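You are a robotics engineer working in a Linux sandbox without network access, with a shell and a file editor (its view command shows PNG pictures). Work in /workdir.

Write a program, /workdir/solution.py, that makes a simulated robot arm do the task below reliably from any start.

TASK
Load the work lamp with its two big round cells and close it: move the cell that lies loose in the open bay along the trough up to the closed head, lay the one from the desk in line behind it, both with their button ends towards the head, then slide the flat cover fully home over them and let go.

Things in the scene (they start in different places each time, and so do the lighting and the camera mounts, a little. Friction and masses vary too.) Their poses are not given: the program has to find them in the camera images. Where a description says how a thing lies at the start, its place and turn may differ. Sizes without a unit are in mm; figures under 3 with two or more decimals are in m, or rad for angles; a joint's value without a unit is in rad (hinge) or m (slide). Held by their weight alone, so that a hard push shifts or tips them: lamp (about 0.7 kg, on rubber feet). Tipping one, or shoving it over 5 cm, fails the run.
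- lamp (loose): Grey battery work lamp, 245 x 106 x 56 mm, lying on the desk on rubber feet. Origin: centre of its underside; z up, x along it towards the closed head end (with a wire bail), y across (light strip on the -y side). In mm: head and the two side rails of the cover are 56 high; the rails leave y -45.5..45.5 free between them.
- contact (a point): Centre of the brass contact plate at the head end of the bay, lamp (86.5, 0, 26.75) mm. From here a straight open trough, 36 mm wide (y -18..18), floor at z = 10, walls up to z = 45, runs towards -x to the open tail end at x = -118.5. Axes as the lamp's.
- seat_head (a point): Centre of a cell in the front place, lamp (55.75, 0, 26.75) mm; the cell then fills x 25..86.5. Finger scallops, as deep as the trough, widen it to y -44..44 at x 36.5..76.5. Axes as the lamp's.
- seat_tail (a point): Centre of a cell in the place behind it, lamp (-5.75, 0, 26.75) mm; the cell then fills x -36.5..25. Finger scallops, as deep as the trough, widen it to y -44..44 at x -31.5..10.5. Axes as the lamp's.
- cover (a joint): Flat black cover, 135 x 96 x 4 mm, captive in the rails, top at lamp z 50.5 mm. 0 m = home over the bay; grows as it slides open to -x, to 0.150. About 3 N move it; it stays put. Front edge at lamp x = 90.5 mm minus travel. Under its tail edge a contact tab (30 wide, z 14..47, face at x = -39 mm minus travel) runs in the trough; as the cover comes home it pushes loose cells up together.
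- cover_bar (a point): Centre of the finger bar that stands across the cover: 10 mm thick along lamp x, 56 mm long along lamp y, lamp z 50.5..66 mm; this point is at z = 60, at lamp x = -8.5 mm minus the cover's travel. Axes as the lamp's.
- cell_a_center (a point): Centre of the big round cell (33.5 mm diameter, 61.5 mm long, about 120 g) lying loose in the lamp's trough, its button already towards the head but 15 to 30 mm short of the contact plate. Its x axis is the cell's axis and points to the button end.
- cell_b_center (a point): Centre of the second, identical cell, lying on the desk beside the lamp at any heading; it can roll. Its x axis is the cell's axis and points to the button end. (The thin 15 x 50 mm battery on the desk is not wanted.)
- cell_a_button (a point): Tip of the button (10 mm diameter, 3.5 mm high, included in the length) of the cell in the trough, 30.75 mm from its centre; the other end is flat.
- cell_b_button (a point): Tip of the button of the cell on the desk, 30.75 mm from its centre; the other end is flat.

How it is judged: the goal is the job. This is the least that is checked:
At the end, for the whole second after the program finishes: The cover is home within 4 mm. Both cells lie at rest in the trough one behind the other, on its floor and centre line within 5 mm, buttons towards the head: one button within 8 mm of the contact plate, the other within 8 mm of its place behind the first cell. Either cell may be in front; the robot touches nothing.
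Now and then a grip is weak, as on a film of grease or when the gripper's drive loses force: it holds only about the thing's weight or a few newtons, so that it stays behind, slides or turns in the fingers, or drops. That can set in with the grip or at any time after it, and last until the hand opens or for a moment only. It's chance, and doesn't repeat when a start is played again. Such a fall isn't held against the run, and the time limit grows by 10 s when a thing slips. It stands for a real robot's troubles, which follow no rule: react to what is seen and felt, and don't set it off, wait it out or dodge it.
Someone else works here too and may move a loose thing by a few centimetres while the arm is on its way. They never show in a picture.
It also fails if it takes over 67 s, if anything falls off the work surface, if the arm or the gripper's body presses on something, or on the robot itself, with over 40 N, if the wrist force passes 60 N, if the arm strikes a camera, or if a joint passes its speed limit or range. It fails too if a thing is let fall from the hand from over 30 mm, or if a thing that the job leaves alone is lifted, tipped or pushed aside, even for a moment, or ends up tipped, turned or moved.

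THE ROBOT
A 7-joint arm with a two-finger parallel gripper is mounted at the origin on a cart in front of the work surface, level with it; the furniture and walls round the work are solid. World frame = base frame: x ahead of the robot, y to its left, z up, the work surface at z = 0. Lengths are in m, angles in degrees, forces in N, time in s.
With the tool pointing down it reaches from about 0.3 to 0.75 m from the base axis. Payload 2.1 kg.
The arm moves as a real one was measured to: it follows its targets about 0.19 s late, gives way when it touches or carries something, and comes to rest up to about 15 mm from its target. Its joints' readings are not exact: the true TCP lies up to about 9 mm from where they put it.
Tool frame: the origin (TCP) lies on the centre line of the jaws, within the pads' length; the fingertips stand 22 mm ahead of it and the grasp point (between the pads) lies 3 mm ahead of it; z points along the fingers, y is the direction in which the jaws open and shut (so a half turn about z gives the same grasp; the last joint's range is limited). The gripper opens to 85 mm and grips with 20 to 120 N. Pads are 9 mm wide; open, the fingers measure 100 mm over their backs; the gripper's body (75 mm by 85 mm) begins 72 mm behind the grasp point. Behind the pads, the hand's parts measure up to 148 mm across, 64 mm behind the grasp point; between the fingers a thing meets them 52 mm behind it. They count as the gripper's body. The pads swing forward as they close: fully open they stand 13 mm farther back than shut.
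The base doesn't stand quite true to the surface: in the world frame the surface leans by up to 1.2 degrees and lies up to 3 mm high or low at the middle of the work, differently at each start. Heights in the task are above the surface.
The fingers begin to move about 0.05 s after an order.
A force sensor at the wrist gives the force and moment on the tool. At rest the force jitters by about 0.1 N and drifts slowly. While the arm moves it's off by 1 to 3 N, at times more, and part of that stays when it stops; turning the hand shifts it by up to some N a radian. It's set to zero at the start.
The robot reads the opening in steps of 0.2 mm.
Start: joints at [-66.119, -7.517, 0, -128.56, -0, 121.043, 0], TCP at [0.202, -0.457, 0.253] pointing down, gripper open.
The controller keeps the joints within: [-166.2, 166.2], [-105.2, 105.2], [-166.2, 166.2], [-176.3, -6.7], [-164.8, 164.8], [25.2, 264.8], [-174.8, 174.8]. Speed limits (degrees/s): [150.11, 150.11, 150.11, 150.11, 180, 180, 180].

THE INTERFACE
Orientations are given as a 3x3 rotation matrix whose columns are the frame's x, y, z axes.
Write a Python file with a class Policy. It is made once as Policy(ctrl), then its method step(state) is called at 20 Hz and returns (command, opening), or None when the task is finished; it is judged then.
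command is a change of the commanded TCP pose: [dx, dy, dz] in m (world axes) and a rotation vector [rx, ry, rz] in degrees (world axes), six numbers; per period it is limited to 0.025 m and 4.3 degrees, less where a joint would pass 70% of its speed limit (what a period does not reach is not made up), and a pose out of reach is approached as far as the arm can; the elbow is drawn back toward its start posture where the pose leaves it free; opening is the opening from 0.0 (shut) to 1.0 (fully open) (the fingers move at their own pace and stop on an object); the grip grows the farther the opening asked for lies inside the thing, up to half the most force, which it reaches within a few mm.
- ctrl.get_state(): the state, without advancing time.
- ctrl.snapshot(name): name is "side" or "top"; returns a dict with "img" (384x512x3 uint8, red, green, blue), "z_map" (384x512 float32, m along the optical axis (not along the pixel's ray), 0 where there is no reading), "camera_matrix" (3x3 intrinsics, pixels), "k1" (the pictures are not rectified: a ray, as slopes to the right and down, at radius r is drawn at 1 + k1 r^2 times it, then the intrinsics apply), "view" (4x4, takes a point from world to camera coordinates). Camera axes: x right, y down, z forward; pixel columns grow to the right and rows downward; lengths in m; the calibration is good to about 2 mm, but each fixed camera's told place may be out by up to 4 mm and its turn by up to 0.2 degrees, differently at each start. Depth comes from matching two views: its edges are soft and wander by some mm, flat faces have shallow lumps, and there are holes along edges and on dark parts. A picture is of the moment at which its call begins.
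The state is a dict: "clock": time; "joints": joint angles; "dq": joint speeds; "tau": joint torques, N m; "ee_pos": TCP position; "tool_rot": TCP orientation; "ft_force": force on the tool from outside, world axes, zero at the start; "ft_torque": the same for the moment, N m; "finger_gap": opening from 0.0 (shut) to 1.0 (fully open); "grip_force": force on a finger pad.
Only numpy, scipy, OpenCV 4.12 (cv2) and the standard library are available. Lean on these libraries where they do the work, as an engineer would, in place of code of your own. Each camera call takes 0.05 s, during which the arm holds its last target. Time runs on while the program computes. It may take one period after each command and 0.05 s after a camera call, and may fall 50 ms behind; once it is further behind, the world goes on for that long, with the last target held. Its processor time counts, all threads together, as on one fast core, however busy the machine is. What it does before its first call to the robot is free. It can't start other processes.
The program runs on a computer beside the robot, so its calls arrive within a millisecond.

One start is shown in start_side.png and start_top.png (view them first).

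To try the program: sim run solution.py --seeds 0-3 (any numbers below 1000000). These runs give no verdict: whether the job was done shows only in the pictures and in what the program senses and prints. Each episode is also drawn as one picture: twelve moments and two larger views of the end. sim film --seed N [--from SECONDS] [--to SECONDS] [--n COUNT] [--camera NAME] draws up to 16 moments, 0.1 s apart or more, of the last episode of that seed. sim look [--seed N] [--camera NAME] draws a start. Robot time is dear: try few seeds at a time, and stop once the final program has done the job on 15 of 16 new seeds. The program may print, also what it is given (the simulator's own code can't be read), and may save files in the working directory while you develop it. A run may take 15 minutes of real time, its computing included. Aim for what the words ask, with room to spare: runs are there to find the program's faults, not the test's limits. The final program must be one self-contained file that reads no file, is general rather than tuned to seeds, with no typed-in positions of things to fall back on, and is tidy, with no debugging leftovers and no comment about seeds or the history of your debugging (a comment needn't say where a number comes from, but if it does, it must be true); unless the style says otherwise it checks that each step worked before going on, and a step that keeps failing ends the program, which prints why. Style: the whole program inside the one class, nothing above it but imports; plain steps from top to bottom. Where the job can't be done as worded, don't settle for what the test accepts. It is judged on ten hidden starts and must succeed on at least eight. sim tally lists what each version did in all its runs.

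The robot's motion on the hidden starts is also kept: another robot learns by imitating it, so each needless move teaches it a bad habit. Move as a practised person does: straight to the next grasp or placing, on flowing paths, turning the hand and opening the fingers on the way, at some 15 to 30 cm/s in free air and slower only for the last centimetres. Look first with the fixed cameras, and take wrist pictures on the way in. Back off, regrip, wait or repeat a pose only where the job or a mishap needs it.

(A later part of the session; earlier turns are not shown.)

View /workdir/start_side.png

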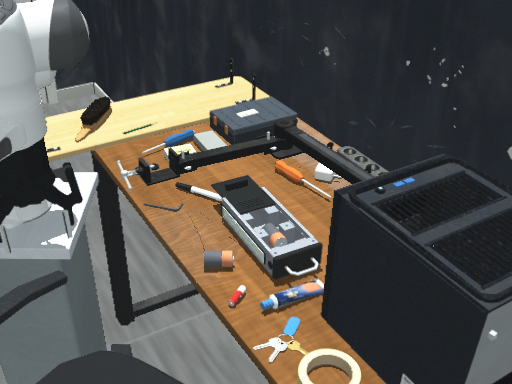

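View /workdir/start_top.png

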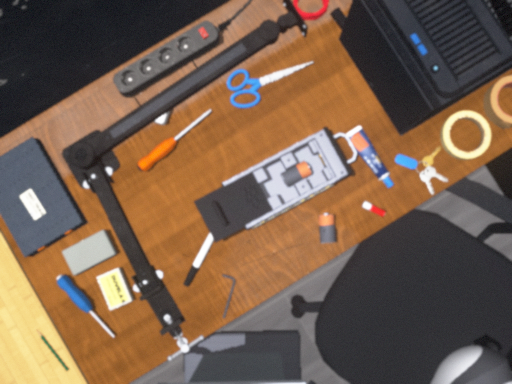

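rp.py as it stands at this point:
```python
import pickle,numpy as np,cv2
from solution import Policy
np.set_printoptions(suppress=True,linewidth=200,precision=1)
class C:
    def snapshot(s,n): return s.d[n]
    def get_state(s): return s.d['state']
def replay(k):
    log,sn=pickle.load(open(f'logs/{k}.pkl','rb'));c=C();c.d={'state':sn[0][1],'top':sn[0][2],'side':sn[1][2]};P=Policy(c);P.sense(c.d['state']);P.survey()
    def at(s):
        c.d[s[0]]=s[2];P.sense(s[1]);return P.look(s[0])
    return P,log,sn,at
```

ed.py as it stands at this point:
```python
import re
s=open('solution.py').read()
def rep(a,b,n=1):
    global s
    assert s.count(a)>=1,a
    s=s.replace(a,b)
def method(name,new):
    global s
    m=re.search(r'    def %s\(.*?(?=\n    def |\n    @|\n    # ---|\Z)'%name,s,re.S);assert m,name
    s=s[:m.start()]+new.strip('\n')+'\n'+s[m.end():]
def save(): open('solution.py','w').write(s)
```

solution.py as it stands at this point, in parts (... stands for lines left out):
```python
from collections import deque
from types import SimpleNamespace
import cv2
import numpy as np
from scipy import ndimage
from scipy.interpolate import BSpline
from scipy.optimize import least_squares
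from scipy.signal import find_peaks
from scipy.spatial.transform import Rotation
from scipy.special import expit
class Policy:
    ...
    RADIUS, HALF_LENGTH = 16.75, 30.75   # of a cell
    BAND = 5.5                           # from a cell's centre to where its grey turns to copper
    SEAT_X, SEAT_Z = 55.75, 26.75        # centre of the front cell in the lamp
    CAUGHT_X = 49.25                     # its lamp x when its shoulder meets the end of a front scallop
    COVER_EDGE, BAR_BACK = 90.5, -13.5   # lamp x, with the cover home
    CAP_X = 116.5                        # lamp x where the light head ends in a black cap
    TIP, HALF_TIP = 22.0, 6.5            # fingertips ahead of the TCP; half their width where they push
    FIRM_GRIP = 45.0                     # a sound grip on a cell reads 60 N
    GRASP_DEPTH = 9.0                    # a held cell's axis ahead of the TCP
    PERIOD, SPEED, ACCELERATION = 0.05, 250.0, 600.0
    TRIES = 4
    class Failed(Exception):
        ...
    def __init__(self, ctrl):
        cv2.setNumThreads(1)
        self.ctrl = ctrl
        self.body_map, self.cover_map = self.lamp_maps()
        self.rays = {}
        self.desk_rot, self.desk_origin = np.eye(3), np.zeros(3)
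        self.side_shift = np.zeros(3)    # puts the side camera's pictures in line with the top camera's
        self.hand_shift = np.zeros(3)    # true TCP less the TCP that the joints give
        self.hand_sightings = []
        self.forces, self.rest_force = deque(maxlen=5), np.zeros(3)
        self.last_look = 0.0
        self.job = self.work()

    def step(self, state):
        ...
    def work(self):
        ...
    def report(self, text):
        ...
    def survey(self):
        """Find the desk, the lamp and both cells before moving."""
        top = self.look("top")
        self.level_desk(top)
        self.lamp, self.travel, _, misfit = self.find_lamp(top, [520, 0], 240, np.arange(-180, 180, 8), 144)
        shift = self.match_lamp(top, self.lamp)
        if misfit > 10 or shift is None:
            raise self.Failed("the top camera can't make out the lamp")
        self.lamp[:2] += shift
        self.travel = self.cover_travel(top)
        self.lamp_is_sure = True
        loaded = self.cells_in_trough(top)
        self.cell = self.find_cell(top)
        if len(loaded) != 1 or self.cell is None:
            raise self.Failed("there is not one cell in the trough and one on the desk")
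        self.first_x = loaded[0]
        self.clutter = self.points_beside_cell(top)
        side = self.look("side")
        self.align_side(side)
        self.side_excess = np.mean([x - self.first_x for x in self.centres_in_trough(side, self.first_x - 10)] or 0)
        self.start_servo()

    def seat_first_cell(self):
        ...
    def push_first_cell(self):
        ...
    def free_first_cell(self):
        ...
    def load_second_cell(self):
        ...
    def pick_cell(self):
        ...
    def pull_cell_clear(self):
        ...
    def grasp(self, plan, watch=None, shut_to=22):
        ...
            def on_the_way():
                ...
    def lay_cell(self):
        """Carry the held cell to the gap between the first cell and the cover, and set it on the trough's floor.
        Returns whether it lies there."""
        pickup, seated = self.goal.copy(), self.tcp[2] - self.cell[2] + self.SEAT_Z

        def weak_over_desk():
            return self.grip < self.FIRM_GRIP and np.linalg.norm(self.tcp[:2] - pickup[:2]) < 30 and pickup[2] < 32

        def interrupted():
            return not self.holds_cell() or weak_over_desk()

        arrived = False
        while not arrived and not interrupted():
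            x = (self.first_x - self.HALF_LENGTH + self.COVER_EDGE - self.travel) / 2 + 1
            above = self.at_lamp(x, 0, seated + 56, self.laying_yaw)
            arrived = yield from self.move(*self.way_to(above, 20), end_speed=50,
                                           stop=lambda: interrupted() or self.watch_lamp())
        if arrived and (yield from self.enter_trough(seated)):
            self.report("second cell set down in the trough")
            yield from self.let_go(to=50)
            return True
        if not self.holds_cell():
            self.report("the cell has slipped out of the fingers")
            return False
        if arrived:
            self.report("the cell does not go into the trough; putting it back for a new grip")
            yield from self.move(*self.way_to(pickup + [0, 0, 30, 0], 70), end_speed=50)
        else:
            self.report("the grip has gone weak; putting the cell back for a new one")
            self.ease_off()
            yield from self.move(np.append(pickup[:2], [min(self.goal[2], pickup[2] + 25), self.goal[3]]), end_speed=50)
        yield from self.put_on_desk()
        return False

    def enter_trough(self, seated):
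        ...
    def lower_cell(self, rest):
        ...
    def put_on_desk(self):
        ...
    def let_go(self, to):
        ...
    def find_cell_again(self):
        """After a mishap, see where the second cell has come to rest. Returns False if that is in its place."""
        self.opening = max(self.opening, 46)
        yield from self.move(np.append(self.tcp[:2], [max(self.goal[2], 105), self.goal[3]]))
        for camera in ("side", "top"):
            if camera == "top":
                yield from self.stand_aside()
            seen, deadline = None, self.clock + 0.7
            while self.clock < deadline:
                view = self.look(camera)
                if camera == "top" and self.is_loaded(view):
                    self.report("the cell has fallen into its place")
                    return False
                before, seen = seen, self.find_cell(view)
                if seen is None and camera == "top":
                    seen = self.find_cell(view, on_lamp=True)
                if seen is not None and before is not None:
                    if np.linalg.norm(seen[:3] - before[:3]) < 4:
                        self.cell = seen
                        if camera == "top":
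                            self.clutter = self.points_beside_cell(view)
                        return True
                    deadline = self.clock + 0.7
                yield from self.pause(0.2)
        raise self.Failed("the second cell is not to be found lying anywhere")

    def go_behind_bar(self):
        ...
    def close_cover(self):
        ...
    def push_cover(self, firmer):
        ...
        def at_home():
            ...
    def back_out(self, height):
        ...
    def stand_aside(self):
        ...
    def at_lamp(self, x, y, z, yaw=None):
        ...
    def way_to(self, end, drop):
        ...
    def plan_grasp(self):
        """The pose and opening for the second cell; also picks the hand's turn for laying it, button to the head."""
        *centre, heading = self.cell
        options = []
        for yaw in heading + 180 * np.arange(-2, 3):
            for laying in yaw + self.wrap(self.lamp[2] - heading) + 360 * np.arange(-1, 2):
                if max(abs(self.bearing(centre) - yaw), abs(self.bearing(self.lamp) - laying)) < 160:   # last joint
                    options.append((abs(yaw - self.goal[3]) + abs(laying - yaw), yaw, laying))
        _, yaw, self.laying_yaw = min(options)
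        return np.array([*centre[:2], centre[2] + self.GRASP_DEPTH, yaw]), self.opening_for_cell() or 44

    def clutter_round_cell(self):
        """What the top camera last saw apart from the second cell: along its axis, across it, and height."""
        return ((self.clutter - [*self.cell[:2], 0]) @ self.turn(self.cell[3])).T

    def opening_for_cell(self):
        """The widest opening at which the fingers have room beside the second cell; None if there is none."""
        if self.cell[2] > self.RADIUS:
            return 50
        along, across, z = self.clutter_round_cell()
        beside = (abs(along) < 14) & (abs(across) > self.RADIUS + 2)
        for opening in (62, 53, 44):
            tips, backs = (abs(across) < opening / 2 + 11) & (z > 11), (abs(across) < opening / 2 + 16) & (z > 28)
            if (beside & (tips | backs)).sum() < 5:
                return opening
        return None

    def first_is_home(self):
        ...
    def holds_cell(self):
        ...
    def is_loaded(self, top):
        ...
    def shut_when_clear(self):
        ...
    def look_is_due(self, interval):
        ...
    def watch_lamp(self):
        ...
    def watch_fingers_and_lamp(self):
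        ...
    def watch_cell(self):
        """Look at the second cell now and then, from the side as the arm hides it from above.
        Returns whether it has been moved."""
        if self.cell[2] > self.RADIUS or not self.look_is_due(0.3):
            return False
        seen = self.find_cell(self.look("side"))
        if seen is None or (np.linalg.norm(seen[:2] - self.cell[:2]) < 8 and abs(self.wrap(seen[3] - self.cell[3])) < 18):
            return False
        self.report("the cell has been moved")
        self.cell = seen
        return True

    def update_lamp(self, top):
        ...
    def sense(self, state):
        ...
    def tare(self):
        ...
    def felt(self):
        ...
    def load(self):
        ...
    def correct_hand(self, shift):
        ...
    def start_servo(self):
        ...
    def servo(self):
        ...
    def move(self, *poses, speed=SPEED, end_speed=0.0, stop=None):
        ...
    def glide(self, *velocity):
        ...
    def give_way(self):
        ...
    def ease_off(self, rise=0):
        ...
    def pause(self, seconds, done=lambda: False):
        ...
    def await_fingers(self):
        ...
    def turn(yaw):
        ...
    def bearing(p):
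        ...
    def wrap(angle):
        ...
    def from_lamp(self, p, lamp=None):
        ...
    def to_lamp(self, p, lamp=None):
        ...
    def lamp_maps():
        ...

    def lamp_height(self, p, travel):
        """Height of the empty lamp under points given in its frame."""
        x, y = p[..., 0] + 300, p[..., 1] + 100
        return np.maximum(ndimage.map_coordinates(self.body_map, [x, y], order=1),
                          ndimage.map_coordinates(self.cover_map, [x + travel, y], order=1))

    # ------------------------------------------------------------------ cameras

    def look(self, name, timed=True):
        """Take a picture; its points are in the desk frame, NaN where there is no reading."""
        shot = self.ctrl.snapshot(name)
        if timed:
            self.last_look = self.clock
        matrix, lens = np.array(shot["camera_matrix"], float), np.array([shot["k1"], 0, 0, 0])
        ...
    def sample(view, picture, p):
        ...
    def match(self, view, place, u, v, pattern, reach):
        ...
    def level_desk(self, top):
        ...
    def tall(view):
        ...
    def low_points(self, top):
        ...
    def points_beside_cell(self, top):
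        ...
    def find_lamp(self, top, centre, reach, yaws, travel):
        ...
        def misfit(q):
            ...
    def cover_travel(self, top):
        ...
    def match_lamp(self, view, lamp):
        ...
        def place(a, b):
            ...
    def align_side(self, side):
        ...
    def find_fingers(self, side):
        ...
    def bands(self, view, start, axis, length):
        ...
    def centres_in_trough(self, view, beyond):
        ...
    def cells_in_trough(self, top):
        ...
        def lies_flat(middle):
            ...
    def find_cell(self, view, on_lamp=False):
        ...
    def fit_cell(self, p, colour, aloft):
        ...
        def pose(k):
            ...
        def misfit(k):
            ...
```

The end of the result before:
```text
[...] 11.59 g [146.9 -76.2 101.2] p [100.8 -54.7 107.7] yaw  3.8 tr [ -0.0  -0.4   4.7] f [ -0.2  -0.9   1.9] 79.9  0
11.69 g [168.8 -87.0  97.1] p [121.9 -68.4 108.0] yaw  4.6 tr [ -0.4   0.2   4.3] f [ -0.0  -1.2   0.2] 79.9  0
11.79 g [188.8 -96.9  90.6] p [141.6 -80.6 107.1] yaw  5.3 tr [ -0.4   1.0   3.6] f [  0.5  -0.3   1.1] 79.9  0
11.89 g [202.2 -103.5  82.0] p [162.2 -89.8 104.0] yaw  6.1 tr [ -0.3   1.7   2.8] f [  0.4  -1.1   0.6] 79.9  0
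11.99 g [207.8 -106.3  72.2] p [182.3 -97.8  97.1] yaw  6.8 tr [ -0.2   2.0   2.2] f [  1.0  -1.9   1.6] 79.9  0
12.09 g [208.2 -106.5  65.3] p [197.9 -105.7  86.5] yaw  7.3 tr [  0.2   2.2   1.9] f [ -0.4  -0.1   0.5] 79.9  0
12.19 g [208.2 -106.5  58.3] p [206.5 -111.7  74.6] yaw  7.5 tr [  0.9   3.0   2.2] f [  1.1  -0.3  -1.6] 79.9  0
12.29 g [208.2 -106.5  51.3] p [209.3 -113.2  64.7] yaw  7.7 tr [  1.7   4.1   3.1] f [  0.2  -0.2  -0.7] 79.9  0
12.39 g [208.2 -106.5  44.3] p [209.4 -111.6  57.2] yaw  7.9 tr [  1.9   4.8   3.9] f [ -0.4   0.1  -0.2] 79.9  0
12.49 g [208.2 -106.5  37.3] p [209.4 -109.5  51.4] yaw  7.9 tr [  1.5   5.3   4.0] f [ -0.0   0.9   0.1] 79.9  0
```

```bash
cd /workdir && cat > an2.py <<'E'
from rp import *
import sys
for n in map(int,sys.argv[1:]):
  P,log,sn,at=replay(n); orig=P.fit_cell; out=[]
  def f(p,c,a):
      r=orig(p,c,a)
      if r[1] is not None and r[0]<6: out.append((round(r[0],1),len(p),P.to_lamp(r[1]).round().tolist()[:2], int(((np.linalg.norm(P.clutter[:,:2]-r[1][:2],axis=1)<12)&(P.clutter[:,2]>10)).sum())))
      return r
  P.fit_cell=f
  for s in [sn[0],sn[1]]+[s for s in sn[2:] if s[0]=='side'][3::2]:
    out.clear(); P.find_cell(at(s)); print(n,s[0],round(s[1]['clock'],1),[(float(a),)+tuple(b) for a,*b in out])
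E
python an2.py 44 43 41 33 35
```

View /workdir/pics/film_60_19.png

```text
44 top 0.0 [(5.1, 152, [387.0, -116.0], 82), (2.5, 373, [57.0, -127.0], 0), (5.3, 535, [-379.0, -211.0], 101), (4.7, 171, [-278.0, -325.0], 94)]
44 side 0.3 [(2.3, 318, [51.0, -131.0], 0), (4.5, 269, [198.0, -121.0], 1), (5.9, 645, [397.0, -79.0], 0)]
44 side 5.7 [(4.7, 199, [-290.0, -300.0], 92), (2.4, 367, [53.0, -131.0], 0), (4.0, 268, [209.0, -114.0], 54), (5.8, 654, [398.0, -79.0], 0)]
44 side 6.3 [(2.3, 321, [52.0, -131.0], 0), (4.0, 307, [209.0, -118.0], 55), (5.9, 638, [398.0, -79.0], 0)]
44 side 10.3 [(4.3, 421, [397.0, -93.0], 3), (4.0, 215, [410.0, -73.0], 0)]
44 side 10.7 [(3.6, 247, [208.0, -106.0], 52), (5.8, 619, [397.0, -80.0], 0)]
44 side 13.6 [(4.8, 186, [-275.0, -310.0], 108), (3.8, 288, [211.0, -119.0], 61), (5.9, 663, [397.0, -79.0], 0)]
44 side 14.0 [(5.8, 658, [398.0, -78.0], 0)]
43 top 0.0 [(2.7, 340, [-38.0, -149.0], 0), (5.2, 700, [-363.0, -171.0], 105), (4.2, 192, [-258.0, -288.0], 101)]
43 side 0.3 [(5.6, 224, [-259.0, -301.0], 71), (2.0, 247, [-41.0, -151.0], 0), (3.9, 300, [418.0, -70.0], 4), (5.0, 177, [431.0, -17.0], 80)]
43 side 5.8 [(1.9, 270, [-40.0, -151.0], 0), (4.2, 211, [205.0, -120.0], 29), (5.9, 581, [416.0, -49.0], 3)]
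43 side 6.4 [(4.6, 185, [-411.0, -19.0], 119), (5.6, 216, [-259.0, -302.0], 73), (2.1, 249, [-41.0, -151.0], 0), (5.8, 530, [416.0, -55.0], 5)]
43 side 11.7 [(3.9, 295, [218.0, -114.0], 91)]
43 side 12.1 [(5.9, 521, [416.0, -50.0], 3)]
43 side 16.3 [(5.1, 163, [-258.0, -268.0], 111), (3.9, 276, [418.0, -72.0], 6), (4.0, 237, [429.0, -35.0], 6)]
43 side 16.7 [(5.7, 318, [-408.0, 8.0], 102), (3.6, 237, [217.0, -103.0], 82), (5.9, 570, [416.0, -51.0], 4)]
43 side 17.1 [(4.0, 272, [218.0, -112.0], 93), (5.6, 536, [416.0, -51.0], 4)]
43 side 21.2 [(5.9, 588, [415.0, -50.0], 5)]
43 side 21.6 [(5.8, 568, [415.0, -54.0], 6)]
41 top 0.0 [(4.8, 171, [414.0, -147.0], 80), (2.6, 383, [39.0, -151.0], 0), (4.9, 688, [-356.0, -161.0], 102), (4.8, 190, [-269.0, -289.0], 97)]
41 side 0.3 [(5.0, 236, [-263.0, -295.0], 84), (2.4, 309, [40.0, -153.0], 0), (4.7, 343, [435.0, -125.0], 6)]
41 side 5.7 [(2.4, 271, [40.0, -154.0], 0), (4.6, 341, [433.0, -125.0], 9)]
41 side 6.3 [(2.5, 318, [40.0, -153.0], 0), (3.8, 266, [248.0, -176.0], 86), (5.2, 205, [413.0, -141.0], 86)]
41 side 6.9 [(5.2, 181, [-270.0, -260.0], 104), (2.8, 305, [41.0, -155.0], 0), (2.9, 174, [245.0, -172.0], 78), (4.0, 307, [431.0, -135.0], 10)]
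41 side 9.5 [(2.7, 286, [47.0, -134.0], 0), (3.4, 215, [240.0, -189.0], 26), (5.3, 202, [412.0, -142.0], 88)]
33 top 0.0 [(5.4, 159, [209.0, 278.0], 40), (2.9, 394, [20.0, -149.0], 0), (4.8, 685, [-396.0, -161.0], 105), (4.8, 222, [-294.0, -275.0], 107)]
33 side 0.4 [(5.2, 151, [-284.0, -270.0], 92), (2.4, 312, [18.0, -150.0], 0), (5.6, 657, [379.0, -22.0], 1)]
33 side 5.5 [(2.5, 316, [17.0, -150.0], 0), (5.6, 627, [378.0, -22.0], 1)]
33 side 6.1 [(2.7, 313, [17.0, -150.0], 0), (5.6, 666, [378.0, -21.0], 2)]
33 side 6.7 [(5.1, 237, [-280.0, -279.0], 54), (2.4, 323, [19.0, -149.0], 0), (5.6, 677, [379.0, -22.0], 1)]
35 top 0.0 [(5.0, 158, [296.0, 126.0], 0), (2.7, 377, [14.0, -137.0], 0), (5.0, 749, [-423.0, -43.0], 104)]
35 side 0.4 [(4.4, 160, [-381.0, -174.0], 101), (2.1, 404, [12.0, -136.0], 0)]
35 side 5.7 [(2.2, 415, [11.0, -136.0], 0), (3.9, 271, [147.0, -175.0], 90)]
35 side 6.3 [(2.1, 346, [12.0, -137.0], 0), (4.0, 269, [147.0, -176.0], 90)]
```

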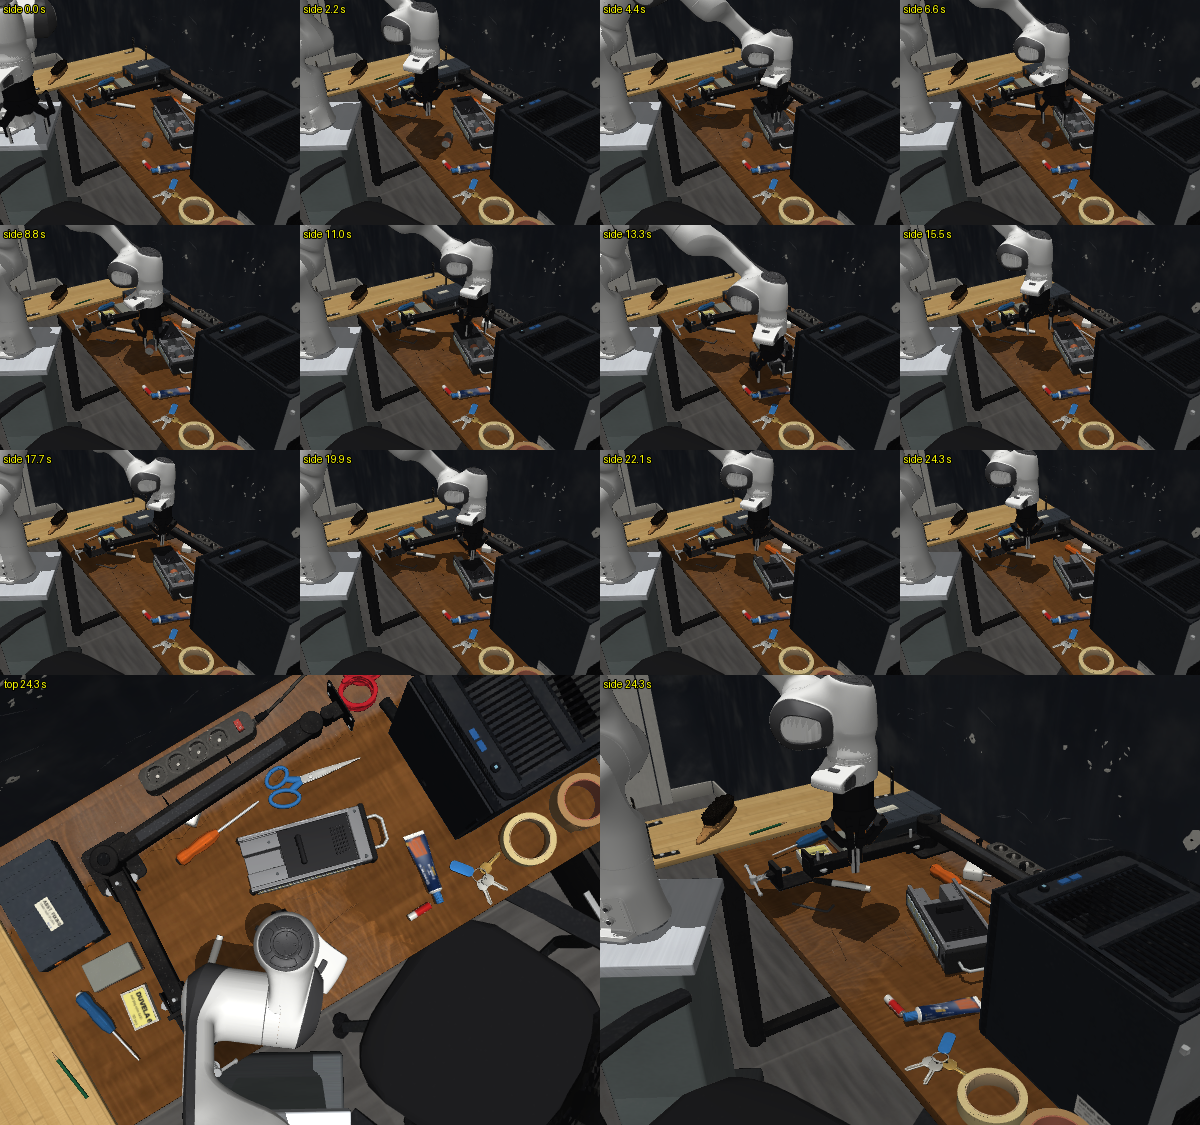

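```bash
cd /workdir && python - <<'E'
from ed import *
method("find_cell",'''
    def find_cell(self, view, near, reach, on_lamp=False):
        """The second cell, lying on the desk or else on the lamp within reach of the place near,
        as (x, y, z, heading); None if none is seen."""
        p = view.points
        raised = (p[..., 2] > 17) & (p[..., 2] < (100 if on_lamp else 45))
        local = self.to_lamp(p[raised])
        x, y, z = local.T
        over_lamp = (abs(y) < 62) & (x > -55 - self.travel) & (x < 135)
        raised[raised] = over_lamp & (z > self.half_loaded_height(local) + 12) if on_lamp else ~over_lamp
        raised = cv2.morphologyEx(raised.astype(np.uint8), cv2.MORPH_CLOSE, np.ones((2, 2), np.uint8))
        count, labels, stats, _ = cv2.connectedComponentsWithStats(
            cv2.morphologyEx(raised & np.isfinite(p[..., 2]), cv2.MORPH_OPEN, np.ones((5, 5), np.uint8)))
        blobs = [labels == i for i in range(1, count) if 150 < stats[i, cv2.CC_STAT_AREA] < 750]
        fits = [self.fit_cell(p[blob], view.img[blob], on_lamp) for blob in blobs
                if np.linalg.norm(p[blob].mean(0)[:2] - near[:2]) < reach]
        fits = [fit for fit in fits if (fit[0] < 5 if on_lamp else fit[0] < 3.6 and not self.is_taken(fit[1]))]
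        if not fits:
            return None
        _, centre, axis = min(fits, key=lambda fit: fit[0])
        band = self.bands(view, centre + (self.BAND - 10) * axis + [0, 0, self.RADIUS], axis, 20)
        if len(band) and not on_lamp:
            centre = centre + (band[0] - 10) * axis
        return np.append(centre, self.bearing(axis))

    def is_taken(self, place):
        """Whether the top camera has seen some other thing lie at a place on the desk."""
        return ((np.linalg.norm(self.clutter[:, :2] - place[:2], axis=1) < 14) & (self.clutter[:, 2] > 10)).sum() > 20
''')
rep('''    # ------------------------------------------------------------------ cameras
''','''    def half_loaded_height(self, p):
        """The same with the first cell in its place."""
        on_first = (abs(p[..., 1]) < self.RADIUS + 3) & (abs(p[..., 0] - self.SEAT_X) < self.HALF_LENGTH + 2)
        return np.maximum(self.lamp_height(p, self.travel), 42 * on_first)

    # ------------------------------------------------------------------ cameras
''')
rep("self.cell = self.find_cell(top)","self.cell = self.find_cell(top, self.lamp, 400)")
rep("        self.hand_sightings = []\n","        self.hand_sightings = []\n        self.clutter = np.empty((0, 3))  # points on everything but the second cell\n")
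rep('''seen = self.find_cell(self.look("side"))
        if seen is None or (np.linalg.norm(seen[:2] - self.cell[:2]) < 8 and abs(self.wrap(seen[3] - self.cell[3])) < 18):
            return False
''','''seen = self.find_cell(self.look("side"), self.cell, 85)
        if seen is None:
            return False
        if np.linalg.norm(seen[:2] - self.cell[:2]) < 10 and abs(self.wrap(seen[3] - self.cell[3])) < 18:
            return False
''')
rep('''        for camera in ("side", "top"):
''','''        over_lamp = abs(self.to_lamp(self.tcp)[1]) < 50
        for camera, reach in (("top", 450),) if over_lamp else (("side", 85), ("top", 450)):
''')
rep("before, seen = seen, self.find_cell(view)","before, seen = seen, self.find_cell(view, self.tcp, reach)")
rep("seen = self.find_cell(view, on_lamp=True)","seen = self.find_cell(view, self.lamp, 200, on_lamp=True)")
rep('''        _, yaw, self.laying_yaw = min(options)
        return np.array([*centre[:2], centre[2] + self.GRASP_DEPTH, yaw]), self.opening_for_cell() or 44
''','''        _, yaw, self.laying_yaw = min(options)
        self.off_centre = min(np.arange(-18, 19, 3), key=self.hindrance) if centre[2] > self.RADIUS else 0
        place = centre + self.turn(heading) @ [self.off_centre, 0, self.GRASP_DEPTH]
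        return np.append(place, yaw), self.opening_for_cell() or 44

    def hindrance(self, off_centre):
        """How bad it is to grip a cell that has fallen on the lamp so far from its middle towards its button."""
        tips = np.array([[off_centre + along, across, 0] for along in (-9, 0, 9) for across in (-31, -23, 23, 31)])
        floor = self.half_loaded_height(self.to_lamp(self.cell[:3] + tips @ self.turn(self.cell[3]).T))
        return np.maximum(floor - (self.cell[2] + self.GRASP_DEPTH - self.TIP), 0).mean() + 0.05 * abs(off_centre)
''')
rep("""        if self.cell[2] > self.RADIUS:
            return 50
""","""        if self.cell[2] > self.RADIUS:
            return 46
""")
rep("self.COVER_EDGE - self.travel) / 2 + 1\n","self.COVER_EDGE - self.travel) / 2 + 1 + self.off_centre\n")
save()
E
cat > an2.py <<'E'
from rp import *
import sys,time
for n in map(int,sys.argv[1:]):
  P,log,sn,at=replay(n); o=[]
  for s in sn:
    if s[0]=='side' and s[1]['clock']<11.5:
        v=at(s);t=time.process_time(); c=P.find_cell(v,P.cell,450); o.append('-' if c is None else '%.0f/%.0f'%(np.linalg.norm(c[:2]-P.cell[:2]),P.wrap(c[3]-P.cell[3])))
  print(n,*o)
E
python an2.py $(seq 29 44)
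run(){ cat solution.py devtail.py > dev$1.py; sed "s/COND/$3/" exp.py >> dev$1.py; sim run dev$1.py --seeds $2 | grep -v fingers; }
run C 18 "y>-42 and z>60"; run D 19 "abs(y)<6 and 60<z<100"
```

```text
29 2/-4 2/-1 2/-7 2/-2 2/-1 2/-2 2/-1 2/-2 2/-2
30 4/-1 4/-1 3/-1 3/-4 4/1 4/-0 3/-3 3/-5 4/1 3/-2 4/-4 3/-2
31 2/4 3/4 3/4 3/2 4/4 3/6 2/5 3/5
32 3/2 2/-6 3/-2 2/-4 2/-5 2/-1 2/-2 2/-4 2/-5 2/-3 2/-3 2/1
33 2/1 3/0 3/1 3/-1 3/-1 4/-1 3/2 2/-0 2/-0
34 3/-0 3/-1 3/1 3/-2
35 3/5 2/7 2/5 2/6 3/6 2/4 2/6 2/5
36 3/3 3/6 3/3 4/1 4/5 3/2 3/4 4/5
37 1/-3 1/-7 2/-6 1/-3 2/-3 1/0 2/-6 1/-4 1/-2
38 3/1 3/-2 3/-0 3/1
39 3/1 3/2 3/0 3/-0 3/-2 3/-1 3/-3 3/-1 3/-3 3/-2
40 4/-1 2/-2 4/0 4/-2 4/-1 3/-1 3/-4 3/-4 4/-3 3/-3 4/-2 3/-2
41 2/-2 3/-3 3/-0 2/-4 3/-1 2/-3 3/-1 2/-5 4/0 19/-3 19/-1 19/-3
42 3/-2 4/1 3/0 3/-2 4/-1 4/-3 3/-1 3/2 3/1 59/52 58/54 57/55 57/57
43 3/-1 2/-6 3/-8 4/-8 3/-2 4/-5 4/-0 2/-5
44 7/-3 6/-2 6/-3 7/1 5/-3 5/-2 6/-3 4/-6 - - -
seed 18: ran (48.43 s, 0.38 s of it while the program computed)
  peaks (forces smoothed over 0.04 s; joint_speed as a share of its limit): {'wrist_N': 13.35, 'joint_speed': 0.44}
  printed:
      5.4 s  first cell pushed up to the head
    DROP 11.4 [-22. -41. 110.]
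     19.0 s  the cell rests on the first cell; moving it along
     20.2 s  the cell rests on the first cell; moving it along
     21.1 s  the cell rests on the first cell; moving it along
     22.1 s  the cell rests on the first cell; moving it along
     23.1 s  the cell rests on the first cell; moving it along
     23.6 s  the cell does not go into the trough; putting it back for a new grip
     33.2 s  the lamp is seen 6 mm from where it was
     39.6 s  second cell set down in the trough
     41.4 s  both cells lie in the trough
     45.1 s  cover pushed (+1.1 mm from where it should stop)
     47.0 s  the cover is seen -0.6 mm open
     47.0 s  both cells are in and the cover is home
    log 45 lamp [608.4 -69.7 -75.7] travel 149 A 55.8 cell [ 594.  -55.   26. -150.] hs [-1.  10.5 -3.6]
seed 18 drawn, picture: /workdir/pics/film_61_18.png
1 run
seed 19: ran (19.84 s, 0.34 s of it while the program computed)
  peaks (forces smoothed over 0.04 s; joint_speed as a share of its limit): {'wrist_N': 7.85, 'joint_speed': 0.36}
  printed:
      5.3 s  first cell pushed up to the head
    DROP 9.5 [-14.  -5.  98.]
     11.8 s  the cell has fallen into its place
     16.5 s  cover pushed (-0.2 mm from where it should stop)
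     18.4 s  the cover is seen -0.5 mm open
     18.4 s  both cells are in and the cover is home
    log 46 lamp [647.7 -78.8 -76.3] travel 142 A 54.8 cell [ 537. -164.   17. -104.] hs [-1.3 11.  -6.1]
seed 19 drawn, picture: /workdir/pics/film_62_19.png
1 run
```

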